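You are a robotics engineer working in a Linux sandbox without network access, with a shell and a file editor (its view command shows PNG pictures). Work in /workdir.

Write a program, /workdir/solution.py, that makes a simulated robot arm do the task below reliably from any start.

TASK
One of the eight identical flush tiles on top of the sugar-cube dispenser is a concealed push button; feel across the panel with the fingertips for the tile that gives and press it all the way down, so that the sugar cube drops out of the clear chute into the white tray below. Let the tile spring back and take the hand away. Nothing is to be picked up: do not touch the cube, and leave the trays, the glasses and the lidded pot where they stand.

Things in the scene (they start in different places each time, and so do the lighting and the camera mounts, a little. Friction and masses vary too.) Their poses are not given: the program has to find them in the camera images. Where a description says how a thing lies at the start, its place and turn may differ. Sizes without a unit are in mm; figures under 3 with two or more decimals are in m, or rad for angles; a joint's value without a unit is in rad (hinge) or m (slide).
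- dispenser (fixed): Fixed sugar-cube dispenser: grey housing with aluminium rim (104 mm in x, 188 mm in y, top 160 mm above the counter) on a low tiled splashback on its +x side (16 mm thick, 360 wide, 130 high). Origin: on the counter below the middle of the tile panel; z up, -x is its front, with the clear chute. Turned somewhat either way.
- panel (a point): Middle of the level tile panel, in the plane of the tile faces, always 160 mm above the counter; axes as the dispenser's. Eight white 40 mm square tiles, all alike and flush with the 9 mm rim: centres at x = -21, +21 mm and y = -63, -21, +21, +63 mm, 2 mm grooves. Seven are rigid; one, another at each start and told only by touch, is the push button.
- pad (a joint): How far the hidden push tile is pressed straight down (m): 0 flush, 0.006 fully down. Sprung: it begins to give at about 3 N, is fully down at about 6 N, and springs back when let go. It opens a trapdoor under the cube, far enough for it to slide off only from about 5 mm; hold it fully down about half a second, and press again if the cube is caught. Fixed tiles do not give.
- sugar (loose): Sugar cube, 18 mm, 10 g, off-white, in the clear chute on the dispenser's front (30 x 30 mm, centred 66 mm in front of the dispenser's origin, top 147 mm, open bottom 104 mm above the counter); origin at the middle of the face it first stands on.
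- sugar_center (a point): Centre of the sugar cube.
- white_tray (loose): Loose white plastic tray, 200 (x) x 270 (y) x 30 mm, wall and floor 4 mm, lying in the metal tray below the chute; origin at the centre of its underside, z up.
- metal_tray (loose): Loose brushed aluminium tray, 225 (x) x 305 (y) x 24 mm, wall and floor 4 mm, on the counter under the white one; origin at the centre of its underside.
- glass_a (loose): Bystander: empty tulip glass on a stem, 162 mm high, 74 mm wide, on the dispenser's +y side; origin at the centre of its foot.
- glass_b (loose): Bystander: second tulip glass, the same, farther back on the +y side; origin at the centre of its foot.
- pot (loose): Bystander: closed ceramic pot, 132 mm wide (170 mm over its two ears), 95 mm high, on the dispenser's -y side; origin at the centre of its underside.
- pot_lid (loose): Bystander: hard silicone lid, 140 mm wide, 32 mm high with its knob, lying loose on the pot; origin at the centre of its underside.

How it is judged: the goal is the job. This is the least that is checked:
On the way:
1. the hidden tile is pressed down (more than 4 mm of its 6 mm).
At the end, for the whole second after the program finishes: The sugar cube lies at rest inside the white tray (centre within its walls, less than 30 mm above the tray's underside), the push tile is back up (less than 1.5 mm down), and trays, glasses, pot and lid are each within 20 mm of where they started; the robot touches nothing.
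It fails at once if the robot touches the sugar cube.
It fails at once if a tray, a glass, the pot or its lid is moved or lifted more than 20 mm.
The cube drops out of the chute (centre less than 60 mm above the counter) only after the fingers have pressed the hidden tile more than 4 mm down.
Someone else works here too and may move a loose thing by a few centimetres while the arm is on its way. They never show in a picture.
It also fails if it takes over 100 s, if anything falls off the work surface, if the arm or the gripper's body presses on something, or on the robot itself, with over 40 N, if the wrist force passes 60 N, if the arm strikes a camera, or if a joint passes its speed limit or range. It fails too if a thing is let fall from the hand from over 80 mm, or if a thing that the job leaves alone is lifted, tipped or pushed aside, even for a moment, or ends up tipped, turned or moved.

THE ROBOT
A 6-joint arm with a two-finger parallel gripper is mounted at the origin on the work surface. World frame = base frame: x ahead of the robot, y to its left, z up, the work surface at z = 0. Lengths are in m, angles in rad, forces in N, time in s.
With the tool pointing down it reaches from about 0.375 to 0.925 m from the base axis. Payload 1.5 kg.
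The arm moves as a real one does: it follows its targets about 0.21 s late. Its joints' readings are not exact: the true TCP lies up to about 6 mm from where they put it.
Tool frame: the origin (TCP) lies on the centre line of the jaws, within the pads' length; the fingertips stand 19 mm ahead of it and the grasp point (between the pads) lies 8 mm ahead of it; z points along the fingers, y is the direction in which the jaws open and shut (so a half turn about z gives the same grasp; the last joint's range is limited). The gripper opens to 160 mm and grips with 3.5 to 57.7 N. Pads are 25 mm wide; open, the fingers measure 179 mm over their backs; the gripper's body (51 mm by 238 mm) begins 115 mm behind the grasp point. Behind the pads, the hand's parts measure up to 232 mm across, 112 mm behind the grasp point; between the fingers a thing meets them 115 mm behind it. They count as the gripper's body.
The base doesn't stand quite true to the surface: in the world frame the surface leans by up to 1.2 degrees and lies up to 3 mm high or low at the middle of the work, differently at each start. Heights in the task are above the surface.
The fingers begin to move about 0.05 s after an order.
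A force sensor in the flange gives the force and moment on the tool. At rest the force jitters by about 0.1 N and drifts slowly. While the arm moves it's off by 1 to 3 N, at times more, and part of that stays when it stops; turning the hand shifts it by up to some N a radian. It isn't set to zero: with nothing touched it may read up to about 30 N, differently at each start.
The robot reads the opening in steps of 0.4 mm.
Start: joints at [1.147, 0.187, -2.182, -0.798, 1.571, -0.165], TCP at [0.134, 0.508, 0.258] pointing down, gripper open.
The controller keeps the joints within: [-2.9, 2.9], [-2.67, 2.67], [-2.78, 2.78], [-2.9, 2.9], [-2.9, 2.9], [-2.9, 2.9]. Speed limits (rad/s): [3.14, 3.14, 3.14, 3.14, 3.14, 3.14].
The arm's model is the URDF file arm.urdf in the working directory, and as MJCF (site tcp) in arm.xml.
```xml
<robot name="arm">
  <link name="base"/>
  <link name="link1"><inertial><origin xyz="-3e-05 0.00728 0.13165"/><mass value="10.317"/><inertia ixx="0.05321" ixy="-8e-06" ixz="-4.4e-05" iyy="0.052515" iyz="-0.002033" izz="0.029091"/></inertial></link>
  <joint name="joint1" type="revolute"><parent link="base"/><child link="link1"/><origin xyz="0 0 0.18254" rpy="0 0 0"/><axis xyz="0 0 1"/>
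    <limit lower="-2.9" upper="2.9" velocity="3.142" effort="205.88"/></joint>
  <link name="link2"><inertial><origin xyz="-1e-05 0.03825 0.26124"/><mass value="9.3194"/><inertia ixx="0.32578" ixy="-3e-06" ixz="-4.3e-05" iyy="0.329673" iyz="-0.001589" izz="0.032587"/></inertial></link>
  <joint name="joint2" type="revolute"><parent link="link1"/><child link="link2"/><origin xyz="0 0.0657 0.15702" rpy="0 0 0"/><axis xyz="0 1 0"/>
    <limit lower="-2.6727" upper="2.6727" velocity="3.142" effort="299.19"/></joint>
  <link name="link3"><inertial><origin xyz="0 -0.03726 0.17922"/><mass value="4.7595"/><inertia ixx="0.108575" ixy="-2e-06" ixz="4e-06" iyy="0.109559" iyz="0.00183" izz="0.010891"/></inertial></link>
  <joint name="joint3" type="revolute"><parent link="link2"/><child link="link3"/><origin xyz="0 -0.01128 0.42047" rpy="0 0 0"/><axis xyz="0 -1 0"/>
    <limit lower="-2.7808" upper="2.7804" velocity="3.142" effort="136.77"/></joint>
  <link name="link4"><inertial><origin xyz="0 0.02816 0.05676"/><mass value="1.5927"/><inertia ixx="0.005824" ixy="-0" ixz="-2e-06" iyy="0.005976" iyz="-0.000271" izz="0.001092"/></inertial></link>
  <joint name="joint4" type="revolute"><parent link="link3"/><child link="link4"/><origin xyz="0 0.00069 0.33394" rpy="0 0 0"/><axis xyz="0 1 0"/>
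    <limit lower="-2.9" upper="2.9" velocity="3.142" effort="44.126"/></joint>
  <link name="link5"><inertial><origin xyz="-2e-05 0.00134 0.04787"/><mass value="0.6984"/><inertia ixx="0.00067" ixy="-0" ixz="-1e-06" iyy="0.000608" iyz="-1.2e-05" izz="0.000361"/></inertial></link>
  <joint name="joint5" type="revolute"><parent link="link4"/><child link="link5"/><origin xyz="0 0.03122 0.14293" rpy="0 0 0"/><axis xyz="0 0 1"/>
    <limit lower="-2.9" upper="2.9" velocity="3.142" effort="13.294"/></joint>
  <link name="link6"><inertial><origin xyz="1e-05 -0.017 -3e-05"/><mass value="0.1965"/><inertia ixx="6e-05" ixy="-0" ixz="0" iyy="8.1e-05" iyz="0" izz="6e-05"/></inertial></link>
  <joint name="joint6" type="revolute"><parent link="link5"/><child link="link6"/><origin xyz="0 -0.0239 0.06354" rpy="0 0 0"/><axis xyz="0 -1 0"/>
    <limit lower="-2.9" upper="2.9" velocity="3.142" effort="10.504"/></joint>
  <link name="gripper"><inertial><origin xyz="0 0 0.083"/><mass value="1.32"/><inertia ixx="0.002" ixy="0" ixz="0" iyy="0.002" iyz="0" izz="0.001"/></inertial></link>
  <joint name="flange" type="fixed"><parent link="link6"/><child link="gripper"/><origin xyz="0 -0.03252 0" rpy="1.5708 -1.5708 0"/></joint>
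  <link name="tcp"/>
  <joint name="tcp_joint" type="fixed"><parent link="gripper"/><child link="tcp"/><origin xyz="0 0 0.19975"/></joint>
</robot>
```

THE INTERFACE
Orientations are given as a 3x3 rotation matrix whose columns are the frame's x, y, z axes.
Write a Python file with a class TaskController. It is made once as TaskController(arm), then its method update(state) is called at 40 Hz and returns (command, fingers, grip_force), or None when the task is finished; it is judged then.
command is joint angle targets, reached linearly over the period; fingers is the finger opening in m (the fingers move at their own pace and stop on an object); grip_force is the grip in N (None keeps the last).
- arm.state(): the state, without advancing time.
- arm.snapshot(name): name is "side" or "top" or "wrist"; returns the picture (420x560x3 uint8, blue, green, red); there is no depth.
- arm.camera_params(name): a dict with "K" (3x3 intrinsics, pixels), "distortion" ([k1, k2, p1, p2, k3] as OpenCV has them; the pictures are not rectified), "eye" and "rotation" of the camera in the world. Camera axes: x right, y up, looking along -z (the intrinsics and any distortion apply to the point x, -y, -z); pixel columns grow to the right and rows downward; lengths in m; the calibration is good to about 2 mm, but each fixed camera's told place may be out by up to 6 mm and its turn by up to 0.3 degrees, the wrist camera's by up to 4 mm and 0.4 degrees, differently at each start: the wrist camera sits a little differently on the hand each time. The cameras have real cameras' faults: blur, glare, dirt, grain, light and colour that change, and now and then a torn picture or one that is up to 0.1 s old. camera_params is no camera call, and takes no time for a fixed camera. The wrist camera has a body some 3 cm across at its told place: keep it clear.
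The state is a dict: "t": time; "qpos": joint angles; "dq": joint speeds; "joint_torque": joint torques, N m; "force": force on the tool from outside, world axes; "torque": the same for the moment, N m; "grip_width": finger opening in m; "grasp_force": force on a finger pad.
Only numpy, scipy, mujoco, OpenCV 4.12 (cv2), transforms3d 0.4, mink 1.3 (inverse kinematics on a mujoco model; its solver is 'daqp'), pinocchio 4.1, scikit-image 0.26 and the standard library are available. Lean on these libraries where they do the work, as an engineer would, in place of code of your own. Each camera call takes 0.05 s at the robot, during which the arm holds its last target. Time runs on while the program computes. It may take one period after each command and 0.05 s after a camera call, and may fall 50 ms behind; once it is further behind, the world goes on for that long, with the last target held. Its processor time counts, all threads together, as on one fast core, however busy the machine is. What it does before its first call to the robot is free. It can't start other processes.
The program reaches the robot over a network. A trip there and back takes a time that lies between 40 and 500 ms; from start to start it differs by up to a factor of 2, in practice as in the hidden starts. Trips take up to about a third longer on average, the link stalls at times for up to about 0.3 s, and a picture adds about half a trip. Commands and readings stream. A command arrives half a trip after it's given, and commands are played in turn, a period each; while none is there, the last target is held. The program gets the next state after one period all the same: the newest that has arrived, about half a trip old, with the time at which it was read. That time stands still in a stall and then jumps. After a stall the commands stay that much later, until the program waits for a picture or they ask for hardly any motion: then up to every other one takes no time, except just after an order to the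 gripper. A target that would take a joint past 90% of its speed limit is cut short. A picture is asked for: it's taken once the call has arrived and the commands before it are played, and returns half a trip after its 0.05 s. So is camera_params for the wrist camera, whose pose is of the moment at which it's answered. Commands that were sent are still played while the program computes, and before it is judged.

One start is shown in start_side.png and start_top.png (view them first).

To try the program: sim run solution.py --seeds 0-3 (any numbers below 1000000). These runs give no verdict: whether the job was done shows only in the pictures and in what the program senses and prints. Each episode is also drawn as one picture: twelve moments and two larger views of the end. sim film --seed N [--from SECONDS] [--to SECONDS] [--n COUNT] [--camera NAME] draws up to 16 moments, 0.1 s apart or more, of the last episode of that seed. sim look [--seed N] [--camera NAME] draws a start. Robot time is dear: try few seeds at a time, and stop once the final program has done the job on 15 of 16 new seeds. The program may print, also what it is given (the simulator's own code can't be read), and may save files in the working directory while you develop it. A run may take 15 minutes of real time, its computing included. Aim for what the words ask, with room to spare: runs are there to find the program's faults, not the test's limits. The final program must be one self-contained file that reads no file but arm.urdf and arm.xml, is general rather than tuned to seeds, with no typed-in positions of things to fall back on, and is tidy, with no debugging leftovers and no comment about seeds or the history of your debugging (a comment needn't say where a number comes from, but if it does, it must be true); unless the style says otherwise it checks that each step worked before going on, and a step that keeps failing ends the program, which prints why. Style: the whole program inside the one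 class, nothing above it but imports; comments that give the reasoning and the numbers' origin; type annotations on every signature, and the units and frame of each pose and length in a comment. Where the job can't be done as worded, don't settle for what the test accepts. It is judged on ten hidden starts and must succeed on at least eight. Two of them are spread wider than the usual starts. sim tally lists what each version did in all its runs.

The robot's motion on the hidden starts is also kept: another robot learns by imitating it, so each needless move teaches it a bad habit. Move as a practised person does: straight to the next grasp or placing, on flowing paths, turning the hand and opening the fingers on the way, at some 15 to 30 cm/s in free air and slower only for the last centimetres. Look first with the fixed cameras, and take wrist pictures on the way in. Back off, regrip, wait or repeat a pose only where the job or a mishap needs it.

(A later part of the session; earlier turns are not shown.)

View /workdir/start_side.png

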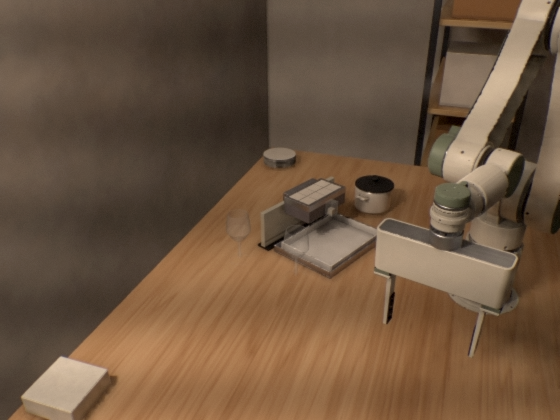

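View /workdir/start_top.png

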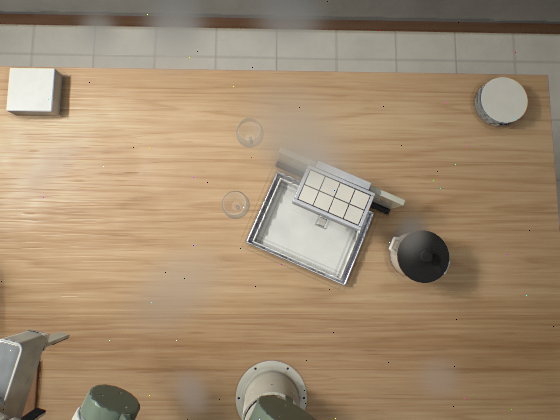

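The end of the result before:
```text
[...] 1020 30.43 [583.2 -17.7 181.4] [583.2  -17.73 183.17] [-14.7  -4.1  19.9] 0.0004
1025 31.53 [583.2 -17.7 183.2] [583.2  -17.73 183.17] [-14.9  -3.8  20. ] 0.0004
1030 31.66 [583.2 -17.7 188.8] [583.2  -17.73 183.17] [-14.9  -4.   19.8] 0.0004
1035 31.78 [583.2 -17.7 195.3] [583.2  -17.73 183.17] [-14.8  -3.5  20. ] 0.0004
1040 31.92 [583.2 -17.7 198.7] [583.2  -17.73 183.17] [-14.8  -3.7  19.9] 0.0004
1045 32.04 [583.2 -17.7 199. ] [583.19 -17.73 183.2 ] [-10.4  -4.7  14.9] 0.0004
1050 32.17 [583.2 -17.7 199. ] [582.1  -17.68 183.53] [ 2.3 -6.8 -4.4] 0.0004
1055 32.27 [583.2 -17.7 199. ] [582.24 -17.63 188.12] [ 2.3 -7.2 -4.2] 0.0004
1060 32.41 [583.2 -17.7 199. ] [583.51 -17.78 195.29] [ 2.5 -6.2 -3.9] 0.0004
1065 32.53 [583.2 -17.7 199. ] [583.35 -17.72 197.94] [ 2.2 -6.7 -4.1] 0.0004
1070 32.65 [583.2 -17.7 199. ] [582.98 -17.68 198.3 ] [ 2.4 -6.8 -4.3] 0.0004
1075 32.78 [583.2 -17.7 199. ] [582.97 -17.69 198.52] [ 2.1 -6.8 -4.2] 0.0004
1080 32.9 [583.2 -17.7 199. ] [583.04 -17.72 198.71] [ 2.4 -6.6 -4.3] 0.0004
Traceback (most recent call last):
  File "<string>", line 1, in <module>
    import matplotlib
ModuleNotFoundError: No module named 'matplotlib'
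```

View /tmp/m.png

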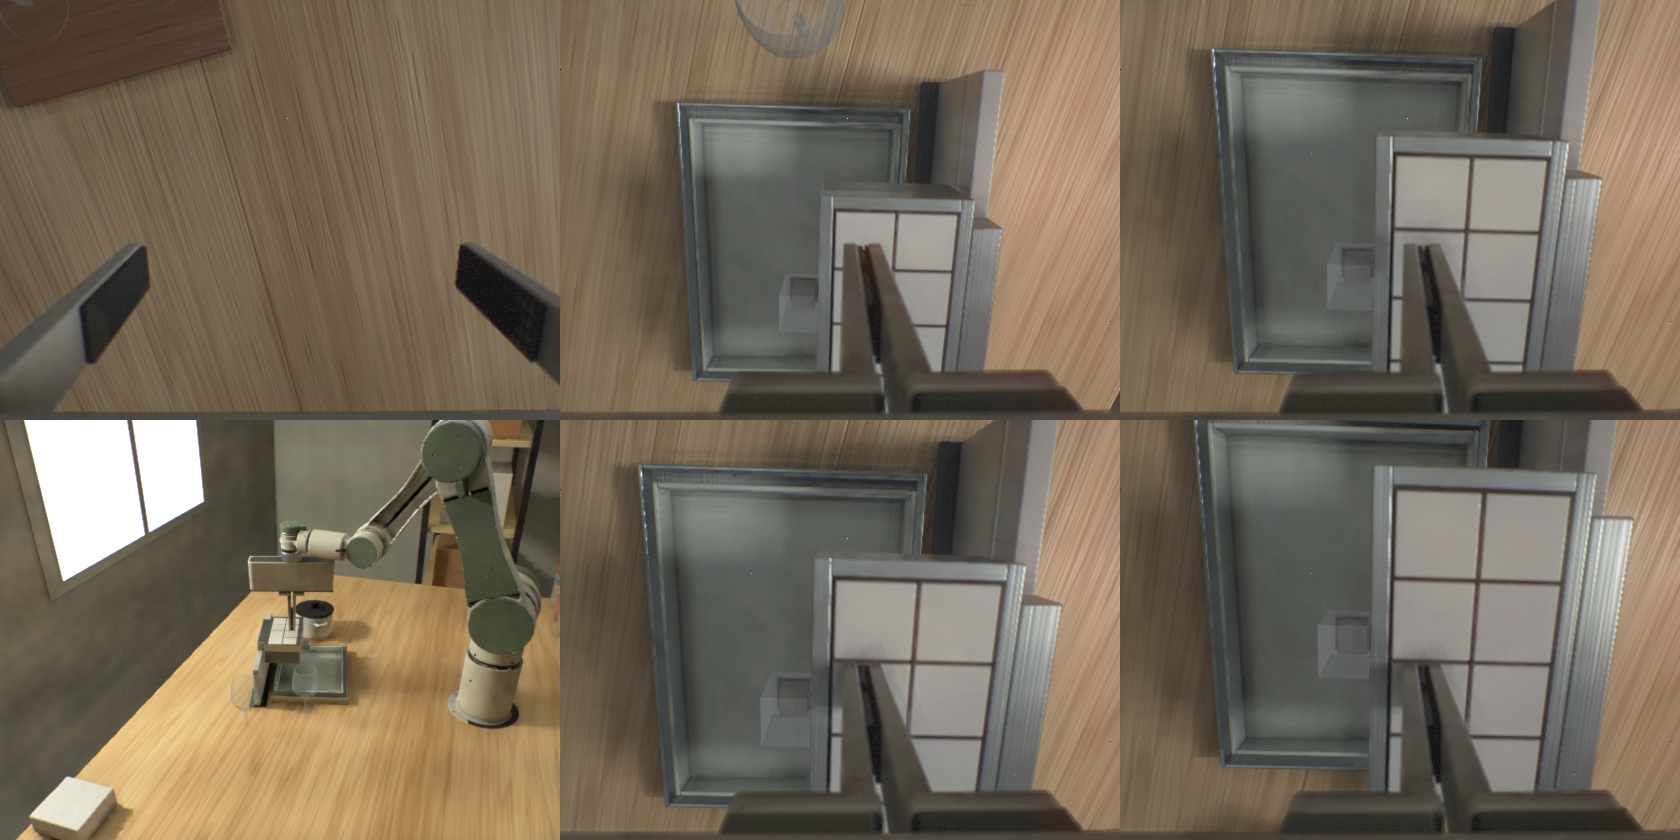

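```bash
cd /workdir; cat > solution.py <<'E'
import time
from typing import Any, Generator, Iterator, Optional

import cv2
import mink
import mujoco
import numpy as np
from scipy.ndimage import gaussian_filter1d, map_coordinates
from scipy.optimize import least_squares
from scipy.spatial.transform import Rotation


class TaskController:
    """Finds the dispenser's hidden push tile by touch and presses it.

    The top camera places the panel roughly, and one wrist picture from above it
    places it relative to the hand. The shut fingertips then try the tiles in
    turn and push the one that gives to its stop. A second wrist picture, once
    the hand is away, tells whether the cube has left the chute.

    Lengths are in m, angles in rad, forces in N, times in s. A pose is a 4x4
    matrix. "World" is the base frame as the joint readings have it. The panel
    frame has its origin in the middle of the tile faces, z up and the chute on
    its -x side. The job is a generator that yields one joint target per period.
    """

    class StepFailed(Exception):
        """A step did not work and trying again will not help."""

    PERIOD = 0.025  # s, update() runs at 40 Hz

    # From the task's description.
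    PANEL_HEIGHT = 0.160  # m, tile faces above the counter
    PITCH = 0.042  # m, a 40 mm tile and a 2 mm groove
    STROKE = 0.006  # m, travel of the push tile
    FINGERTIP = 0.019  # m, fingertips ahead of the TCP along tool z
    # Tile centres (x, y in m, panel frame), as a ring: every hop is one pitch.
    TILES = 0.001 * np.array([(-21, 21), (-21, 63), (21, 63), (21, 21),
                              (21, -21), (21, -63), (-21, -63), (-21, -21)])

    # Tool axes in the panel frame: fingers down, wrist camera (on tool +x) on the
    # +y side. The hand starts turned about so, and the chute is in plain view.
    TOOL_AXES = np.array([[0.0, 1.0, 0.0], [1.0, 0.0, 0.0], [0.0, 0.0, -1.0]])
    # m, fingertips above the panel for the wrist pictures: all tiles are in view,
    # and the way there clears the glasses, which are as tall as the panel.
    LOOK_HEIGHT = 0.080
    SPEED = 0.28  # m/s in free air
    GRIP = 20.0  # N, keeps the shut fingers together as one blunt probe

    # Pressing was measured to give about 13 N for each mm that the target lies
    # below a rigid tile, and the news may come a second late. So the target only
    # leads the measured height by LEAD, which bounds the force at any delay.
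    LEAD = 0.0014  # m
    CREEP = 0.005  # m/s, top speed of the target while feeling for the stop
    FIRM = 8.0  # N, clearly more than the 6 N that bottom the push tile
    OVERLOAD = 45.0  # N, pull back well before the wrist's 60 N limit
    # m, height at which the first touch starts to creep: the wrist camera's told
    # place may be 4 mm out, and its calibration 2 mm.
    FIRST_GAP = 0.006
    HOP_HEIGHT = 0.010  # m, top of the arc from tile to tile
    HOP_TIME = 0.8  # s
    HOLD_TIME = 0.6  # s, the cube needs about half a second to slide off
    TRIES = 3  # for a picture, and for pressing the cube out

    def __init__(self, arm: Any) -> None:
        self.arm = arm
        model = mujoco.MjModel.from_xml_path("arm.xml")
        self.planned = mink.Configuration(model)
        self.measured = mink.Configuration(model)
        self.ik_task = mink.FrameTask("tcp", "site", 1.0, 1.0)
        self.state: dict = {}
        self.tip = np.zeros(3)  # m, world: target of the fingertips
        self.axes = np.eye(3)  # world: target of the tool's axes
        self.lens: dict = {}  # the wrist camera's intrinsics
        self.mount = np.eye(4)  # m: the wrist camera's pose in the tool frame
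        self.job = self._job()

    def update(self, state: dict) -> Optional[tuple[np.ndarray, float, float]]:
        self.state = state
        try:
            return next(self.job), 0.0, self.GRIP
        except StopIteration:
            return None
        except self.StepFailed as failure:
            print(f"Giving up: {failure}.")
            return None

    # ------------------------------------------------------------------ the job

    def _job(self) -> Iterator[np.ndarray]:
        self._read_start()
        rough = self._find_panel_from_afar()
        look = self._over(rough, self.TILES[0], self.LOOK_HEIGHT)  # m, world
        yield from self._move(look, rough[:3, :3] @ self.TOOL_AXES)
        yield from self._hold(0.3)
        panel, before = self._find_panel_from_wrist(rough)
        button = yield from self._feel_for_button(panel)
        yield from self._hold(self.HOLD_TIME)
        yield from self._move(look, rough[:3, :3] @ self.TOOL_AXES, leave=0.05)
        yield from self._hold(0.3)
        self._wrist_picture()

    def _feel_for_button(self, panel: np.ndarray) -> Generator[np.ndarray, None, Optional[np.ndarray]]:
        """Try the tiles in turn; end with the push tile held fully down.

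        Returns the middle of its face when up (m, world), or None if none gave.
        """
        touched: list[np.ndarray] = []  # m, world: middles of the rigid tiles
        for tile in self.TILES:
            face = self._over(panel, tile, 0.0)
            if touched:
                face[2] = self._expected_height(np.array(touched), face)
                free = yield from self._hop(face)
                stop, _ = yield from self._push(free, face[2], True)
                gave = face[2] - stop > self.STROKE / 2
            else:
                yield from self._move(face + [0.0, 0.0, self.FIRST_GAP],
                                      panel[:3, :3] @ self.TOOL_AXES)
                free = self.state["force"][2]
                stop, gave = yield from self._push(free, face[2], False)
            print("tile", tile, round((stop - face[2]) * 1e3, 2), gave, self.state["t"])
            if gave:
                return np.array([face[0], face[1], stop + self.STROKE])
            touched.append(np.array([face[0], face[1], stop]))
        return None

    def _expected_height(self, touched: np.ndarray, point: np.ndarray) -> float:
        """Height at `point` of the plane through `touched` (all m, world).

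        The counter leans by up to 1.2 degrees, nearly 1 mm a tile. Two weak rows
        keep the plane level in a direction that the touches don't span yet.
        """
        rows = np.c_[np.ones(len(touched)), touched[:, :2] - point[:2]]
        rows = np.vstack([rows, [0.0, 0.01, 0.0], [0.0, 0.0, 0.01]])
        return float(np.linalg.lstsq(rows, np.r_[touched[:, 2], 0.0, 0.0], rcond=None)[0][0])

    def _push(self, free: float, face: float, known: bool) -> Generator[np.ndarray, None, tuple[float, bool]]:
        trace = []
        while True:
            height = self._measured_tip()[2]
            force = self.state["force"][2] - free
            trace.append((height, force))
            if force > self.FIRM and height < self.tip[2] + 0.003:
                break
            floor, speed = height - self.LEAD, self.CREEP
            if known and height < face - 0.002:
                floor = min(floor, face - self.STROKE - 0.0005)
                speed = 0.015
            if height < face - 0.015:
                raise self.StepFailed("no contact")
            z = min(self.tip[2], max(floor, self.tip[2] - speed * self.PERIOD))
            yield self._aim(np.array([self.tip[0], self.tip[1], z]), self.axes)
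        heights, forces = np.array(trace).T
        band = (heights > height + 0.001) & (heights < height + 0.004)
        return height, bool(band.any() and np.median(forces[band]) > 2.5)

    # ------------------------------------------------------------------- motion

    def _read_start(self) -> None:
        """Take the start pose as the first target and note the camera's mount."""
        # Asked now, while the arm rests, the mount costs no wait on the way.
        self.lens = self.arm.camera_params("wrist")
        self.state = self.arm.state()
        tool = self._measured_tool()
        self.mount = np.linalg.inv(tool) @ self._pose(self.lens["rotation"], self.lens["eye"])
        self.planned.update(self.state["qpos"])
        self.tip, self.axes = self._measured_tip(), tool[:3, :3]

    def _measured_tool(self) -> np.ndarray:
        """The TCP's pose (m, world) in the newest state."""
        self.measured.update(self.state["qpos"])
        return self.measured.get_transform_frame_to_world("tcp", "site").as_matrix()

    def _measured_tip(self) -> np.ndarray:
        """The fingertips' place (m, world) in the newest state."""
        tool = self._measured_tool()
        return tool[:3, 3] + self.FINGERTIP * tool[:3, 2]

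    def _aim(self, tip: np.ndarray, axes: np.ndarray) -> np.ndarray:
        """Joint target for fingertips at `tip` (m, world) and tool `axes` (world)."""
        self.tip, self.axes = tip, axes
        self.ik_task.set_target(mink.SE3.from_matrix(self._pose(axes, tip - self.FINGERTIP * axes[:, 2])))
        for _ in range(2):  # the last target is close, so two Newton steps do
            step = mink.solve_ik(self.planned, [self.ik_task], 1.0, "daqp", 1e-6)
            self.planned.integrate_inplace(step, 1.0)
        if np.linalg.norm(self.ik_task.compute_error(self.planned)) > 0.002:
            raise self.StepFailed("the panel is out of the arm's reach")
        return self.planned.q.copy()

    def _hold(self, duration: float) -> Iterator[np.ndarray]:
        for _ in range(round(duration / self.PERIOD)):
            yield self.planned.q.copy()

    def _move(self, goal: np.ndarray, axes: np.ndarray, leave: float = 0.0) -> Iterator[np.ndarray]:
        """Take the fingertips to `goal` (m, world), turning to `axes` on the way."""
        start, start_axes = self.tip, self.axes
        turn = Rotation.from_matrix(axes @ start_axes.T).as_rotvec()
        bend = start + [0.0, 0.0, leave] if leave else (start + goal) / 2
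        u = np.linspace(0.0, 1.0, 100)[:, None]
        path = (1 - u) ** 2 * start + 2 * u * (1 - u) * bend + u ** 2 * goal
        along = np.r_[0.0, np.cumsum(np.linalg.norm(np.diff(path, axis=0), axis=1))]
        # A box convolved with a half sine: steady speed between smooth ramps.
        cruise = max(round(along[-1] / self.SPEED / self.PERIOD), 12)
        speed = np.convolve(np.ones(cruise), np.sin(np.linspace(0.0, np.pi, 24))[1:-1])
        for share in np.cumsum(speed) / speed.sum():
            tip = np.array([np.interp(share * along[-1], along, column) for column in path.T])
            yield self._aim(tip, Rotation.from_rotvec(share * turn).as_matrix() @ start_axes)

    def _hop(self, face: np.ndarray) -> Generator[np.ndarray, None, float]:
        start, goal = self.tip, face - [0.0, 0.0, 0.0003]
        for u in np.linspace(0.0, 1.0, round(self.HOP_TIME / self.PERIOD) + 1)[1:]:
            across = np.clip((u - 0.12) / 0.70, 0.0, 1.0)
            tip = start + (goal - start) * across ** 2 * (3 - 2 * across)
            tip[2] += self.HOP_HEIGHT * np.sin(np.pi * u) ** 2
            yield self._aim(tip, self.axes)
        return self.free

    # ------------------------------------------------------------------- vision

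    @staticmethod
    def _pose(axes: np.ndarray, origin: np.ndarray) -> np.ndarray:
        """The pose with these axes and this origin (m), in their frame."""
        pose = np.eye(4)
        pose[:3, :3], pose[:3, 3] = axes, origin
        return pose

    @staticmethod
    def _over(panel: np.ndarray, tile: np.ndarray, height: float) -> np.ndarray:
        """The point (m, world) `height` above `tile` (m, panel frame)."""
        return (panel @ [tile[0], tile[1], height, 1.0])[:3]

    @staticmethod
    def _project(camera: dict, points: np.ndarray) -> np.ndarray:
        """Pixels (column, row) of `points` (... x 3, m, world)."""
        # OpenCV's camera axes are x, -y, -z of the told ones.
        local = (points - camera["eye"]) @ camera["rotation"] * [1.0, -1.0, -1.0]
        # cv2.projectPoints would also work out Jacobians, too slow for whole maps.
        x, y = local[..., 0] / local[..., 2], local[..., 1] / local[..., 2]
        k1, k2, p1, p2, k3 = camera["distortion"]
        r2 = x * x + y * y
        radial = 1 + r2 * (k1 + r2 * (k2 + r2 * k3))
        bent = np.stack([x * radial + 2 * p1 * x * y + p2 * (r2 + 2 * x * x),
                         y * radial + 2 * p2 * x * y + p1 * (r2 + 2 * y * y)], axis=-1)
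        return bent @ camera["K"][:2, :2].T + camera["K"][:2, 2]

    def _sample(self, picture: np.ndarray, camera: dict, points: np.ndarray) -> np.ndarray:
        """Log brightness at `points` (rows x columns x 3, m, world).

        The log turns differences into contrasts, which don't change with the light.
        """
        grey = np.log(cv2.cvtColor(picture, cv2.COLOR_BGR2GRAY).astype(np.float32) + 10.0)
        pixels = self._project(camera, points).astype(np.float32)
        return cv2.remap(grey, pixels, None, cv2.INTER_LINEAR, borderMode=cv2.BORDER_REPLICATE)

    def _wrist_picture(self) -> tuple[np.ndarray, dict]:
        """A wrist picture and its camera (m, world); the arm must be at rest."""
        picture = self.arm.snapshot("wrist")
        self.state = self.arm.state()
        pose = self._measured_tool() @ self.mount
        return picture, {**self.lens, "eye": pose[:3, 3], "rotation": pose[:3, :3]}

    def _match_grid(self, picture: np.ndarray, camera: dict, centre: np.ndarray,
                    reach: np.ndarray, yaws: np.ndarray) -> tuple[np.ndarray, float]:
        """Best level pose (m, world) of the groove pattern, and its correlation.

        The search covers `yaws`, and `reach` (x, y in m) about `centre` (m, world).
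        """
        cell, half = 0.002, 48  # m a map cell; cells to the panel's far corner
        xs, ys = (c + cell * np.arange(-n, n + 1)
                  for c, n in zip(centre, (reach / cell).astype(int) + half))
        plane = np.stack([*np.meshgrid(xs, ys), np.full((len(ys), len(xs)), centre[2])], axis=-1)
        # Thin dark lines only, capped so that no single black edge outvotes the grid.
        lines = cv2.morphologyEx(self._sample(picture, camera, plane), cv2.MORPH_BLACKHAT,
                                 np.ones((5, 5), np.uint8))
        lines = cv2.GaussianBlur(np.minimum(lines, 0.25), (0, 0), 0.8)
        offsets = np.stack(np.meshgrid(*2 * [cell * np.arange(-half, half + 1)]), axis=-1)
        best, best_score = np.eye(4), -1.0
        for yaw in yaws:
            axes = Rotation.from_euler("z", yaw).as_matrix()
            local = offsets @ axes[:2, :2]  # m, panel frame
            inside = (np.abs(local) < self.PITCH * np.array([1, 2]) + 0.003).all(axis=-1)
            off_groove = np.abs(local - self.PITCH * np.round(local / self.PITCH)).min(axis=-1)
            template = np.exp(-0.5 * (off_groove / 0.0025) ** 2)
            template = ((template - template[inside].mean()) * inside).astype(np.float32)
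            _, score, _, (column, row) = cv2.minMaxLoc(
                cv2.matchTemplate(lines, template, cv2.TM_CCORR_NORMED))
            if score > best_score:
                origin = np.array([xs[column + half], ys[row + half], centre[2]])
                best, best_score = self._pose(axes, origin), score
        return best, best_score

    def _fit_grooves(self, picture: np.ndarray, camera: dict,
                     panel: np.ndarray) -> tuple[np.ndarray, float]:
        """Refine `panel` (m, world) on the grooves' centre lines.

        Their spacing in the picture gives the height. Also returns the share of
        the points tried that lie on a groove.
        """
        # Points along the tiles' edges and the directions across them (m, panel frame).
        steps = np.linspace(-0.014, 0.014, 5)
        points = [(self.PITCH * i, y + s, 0.0) for i in range(-1, 2)
                  for y in np.unique(self.TILES[:, 1]) for s in steps]
        normals = [(1.0, 0.0, 0.0)] * len(points)
        points += [(x + s, self.PITCH * j, 0.0) for j in range(-2, 3)
                   for x in np.unique(self.TILES[:, 0]) for s in steps]
        normals += [(0.0, 1.0, 0.0)] * (len(points) - len(normals))
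        points, normals = np.array(points), np.array(normals)

        def moved(change: np.ndarray) -> np.ndarray:
            """`panel` shifted (m) and turned (rad) in its own frame."""
            return panel @ self._pose(Rotation.from_rotvec(change[3:]).as_matrix(), change[:3])

        def misses(change: np.ndarray, rays: np.ndarray) -> np.ndarray:
            """How far (mm) from their grooves the `rays` (world) meet the moved panel."""
            pose = moved(change)
            eye, rays = (camera["eye"] - pose[:3, 3]) @ pose[:3, :3], rays @ pose[:3, :3]
            hits = eye - rays * eye[2] / rays[:, 2:]
            return 1000.0 * ((hits - points[seen]) * normals[seen]).sum(axis=1)

        for window in (0.006, 0.003):  # m either side of the expected groove
            across = np.arange(-window, window, 0.0002)
            scans = (points[:, None] + across[:, None] * normals[:, None]) @ panel[:3, :3].T + panel[:3, 3]
            # Darker than both sides, 2 mm off: true of a groove but not of an edge.
            wide = np.arange(-window - 0.002, window + 0.00199, 0.0002)[:len(across) + 20]
            profile = gaussian_filter1d(self._sample(picture, camera, (points[:, None] + wide[:, None] * normals[:, None]) @ panel[:3, :3].T + panel[:3, 3]), 2.5, axis=1)
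            depth = np.minimum(profile[:, :-20], profile[:, 20:]) - profile[:, 10:-10]
            seen = depth.max(axis=1) > 0.05
            rays = scans[np.arange(len(points)), depth.argmax(axis=1)][seen] - camera["eye"]
            fit = least_squares(lambda change: np.r_[misses(change, rays), 30.0 * change[3:5]],
                                np.zeros(6), loss="cauchy", f_scale=0.4, x_scale=0.01)
            share = float(np.sum(np.abs(fit.fun[:-2]) < 0.7) / len(points))
            panel = moved(fit.x)
        return panel, share

    def _find_panel_from_afar(self) -> np.ndarray:
        """The panel's pose (m, world) from a fixed camera, good to a centimetre or two."""
        # All that the arm can reach ahead of it, the chute on the robot's side.
        centre, reach = np.array([0.65, 0.0, self.PANEL_HEIGHT]), np.array([0.28, 0.45])
        for name in ["top"] * self.TRIES + ["side"]:
            panel, score = self._match_grid(self.arm.snapshot(name), self.arm.camera_params(name),
                                            centre, reach, np.radians(np.arange(-66, 67, 3)))
            print("top", score, panel[:3, 3])
            if score > 0.35:
                return panel
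        raise self.StepFailed("the fixed cameras show no tile panel")

    def _find_panel_from_wrist(self, rough: np.ndarray) -> tuple[np.ndarray, tuple[np.ndarray, dict]]:
        yaw = np.arctan2(rough[1, 0], rough[0, 0])
        for _ in range(self.TRIES):
            view = self._wrist_picture()
            panel, score = self._match_grid(*view, rough[:3, 3], np.array([0.03, 0.03]),
                                            yaw + np.radians([-3, 0, 3]))
            panel, share = self._fit_grooves(*view, panel)
            print("wrist", score, share, (panel[:3, 3] - rough[:3, 3]).round(4), Rotation.from_matrix(panel[:3, :3]).as_euler("xyz", degrees=True).round(2))
            self.free = self.state["force"][2]
            if share > 0.5:
                yaw = np.arctan2(panel[1, 0], panel[0, 0])
                return panel, view
        raise self.StepFailed("the wrist camera does not show the tiles clearly")
E
cat > dev/t3.py <<'E'
import sys,pickle,time;sys.path.insert(0,'.')
from solution import *
log,pics=pickle.load(open('dev/exp.pkl','rb'));c=TaskController(None)
n,im,cam,_,_=pics[1]
t=time.process_time();rough,s=c._match_grid(im,cam,np.array([.65,0,.16]),np.array([.28,.45]),np.radians(np.arange(-66,67,3)));print(s,rough[:3,3],time.process_time()-t)
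Z=[]
for n,im,cam,_,_ in pics[2:]:
    if n=='side':
        p,s=c._match_grid(im,cam,np.array([.65,0,.16]),np.array([.28,.45]),np.radians(np.arange(-66,67,3)));print('side',s,p[:3,3]);continue
    t=time.process_time()
    p,s=c._match_grid(im,cam,rough[:3,3],np.array([.03,.03]),np.radians([12,15,18]))
    p2,sh=c._fit_grooves(im,cam,p)
    print(round(s,2),p[:3,3],sh,p2[:3,3].round(4),Rotation.from_matrix(p2[:3,:3]).as_euler('xyz',degrees=True).round(2),time.process_time()-t)
    u,v=c._project(cam,(p2@[-.066,0,-.03,1])[:3]).astype(int)
    z=cv2.resize(im[v-50:v+50,u-50:u+50],None,fx=4,fy=4,interpolation=cv2.INTER_CUBIC);Z.append(cv2.normalize(z,None,0,255,cv2.NORM_MINMAX))
cv2.imwrite('/tmp/m.png',np.hstack(Z))
E
OMP_NUM_THREADS=1 python3 dev/t3.py
```

View /tmp/m.png

```text
0.6222169399261475 [0.598 0.008 0.16 ] 0.14866907000000001
0.2 [ 0.602 -0.002  0.16 ] 0.5 [6.006e-01 1.000e-04 1.682e-01] [-0.33  0.63 13.11] 0.019146590000000074
0.26 [ 0.602 -0.002  0.16 ] 0.6545454545454545 [ 6.013e-01 -2.000e-04  1.672e-01] [ 0.4   0.59 13.17] 0.015747109999999953
side 0.2737312614917755 [0.406 0.208 0.16 ]
0.25 [ 0.602 -0.002  0.16 ] 0.5636363636363636 [ 6.013e-01 -2.000e-04  1.672e-01] [-0.12  0.44 13.09] 0.017118909999999987
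0.33 [ 0.604 -0.002  0.16 ] 0.8 [ 6.020e-01 -4.000e-04  1.669e-01] [ 0.1   0.7  13.15] 0.01608432000000004
```

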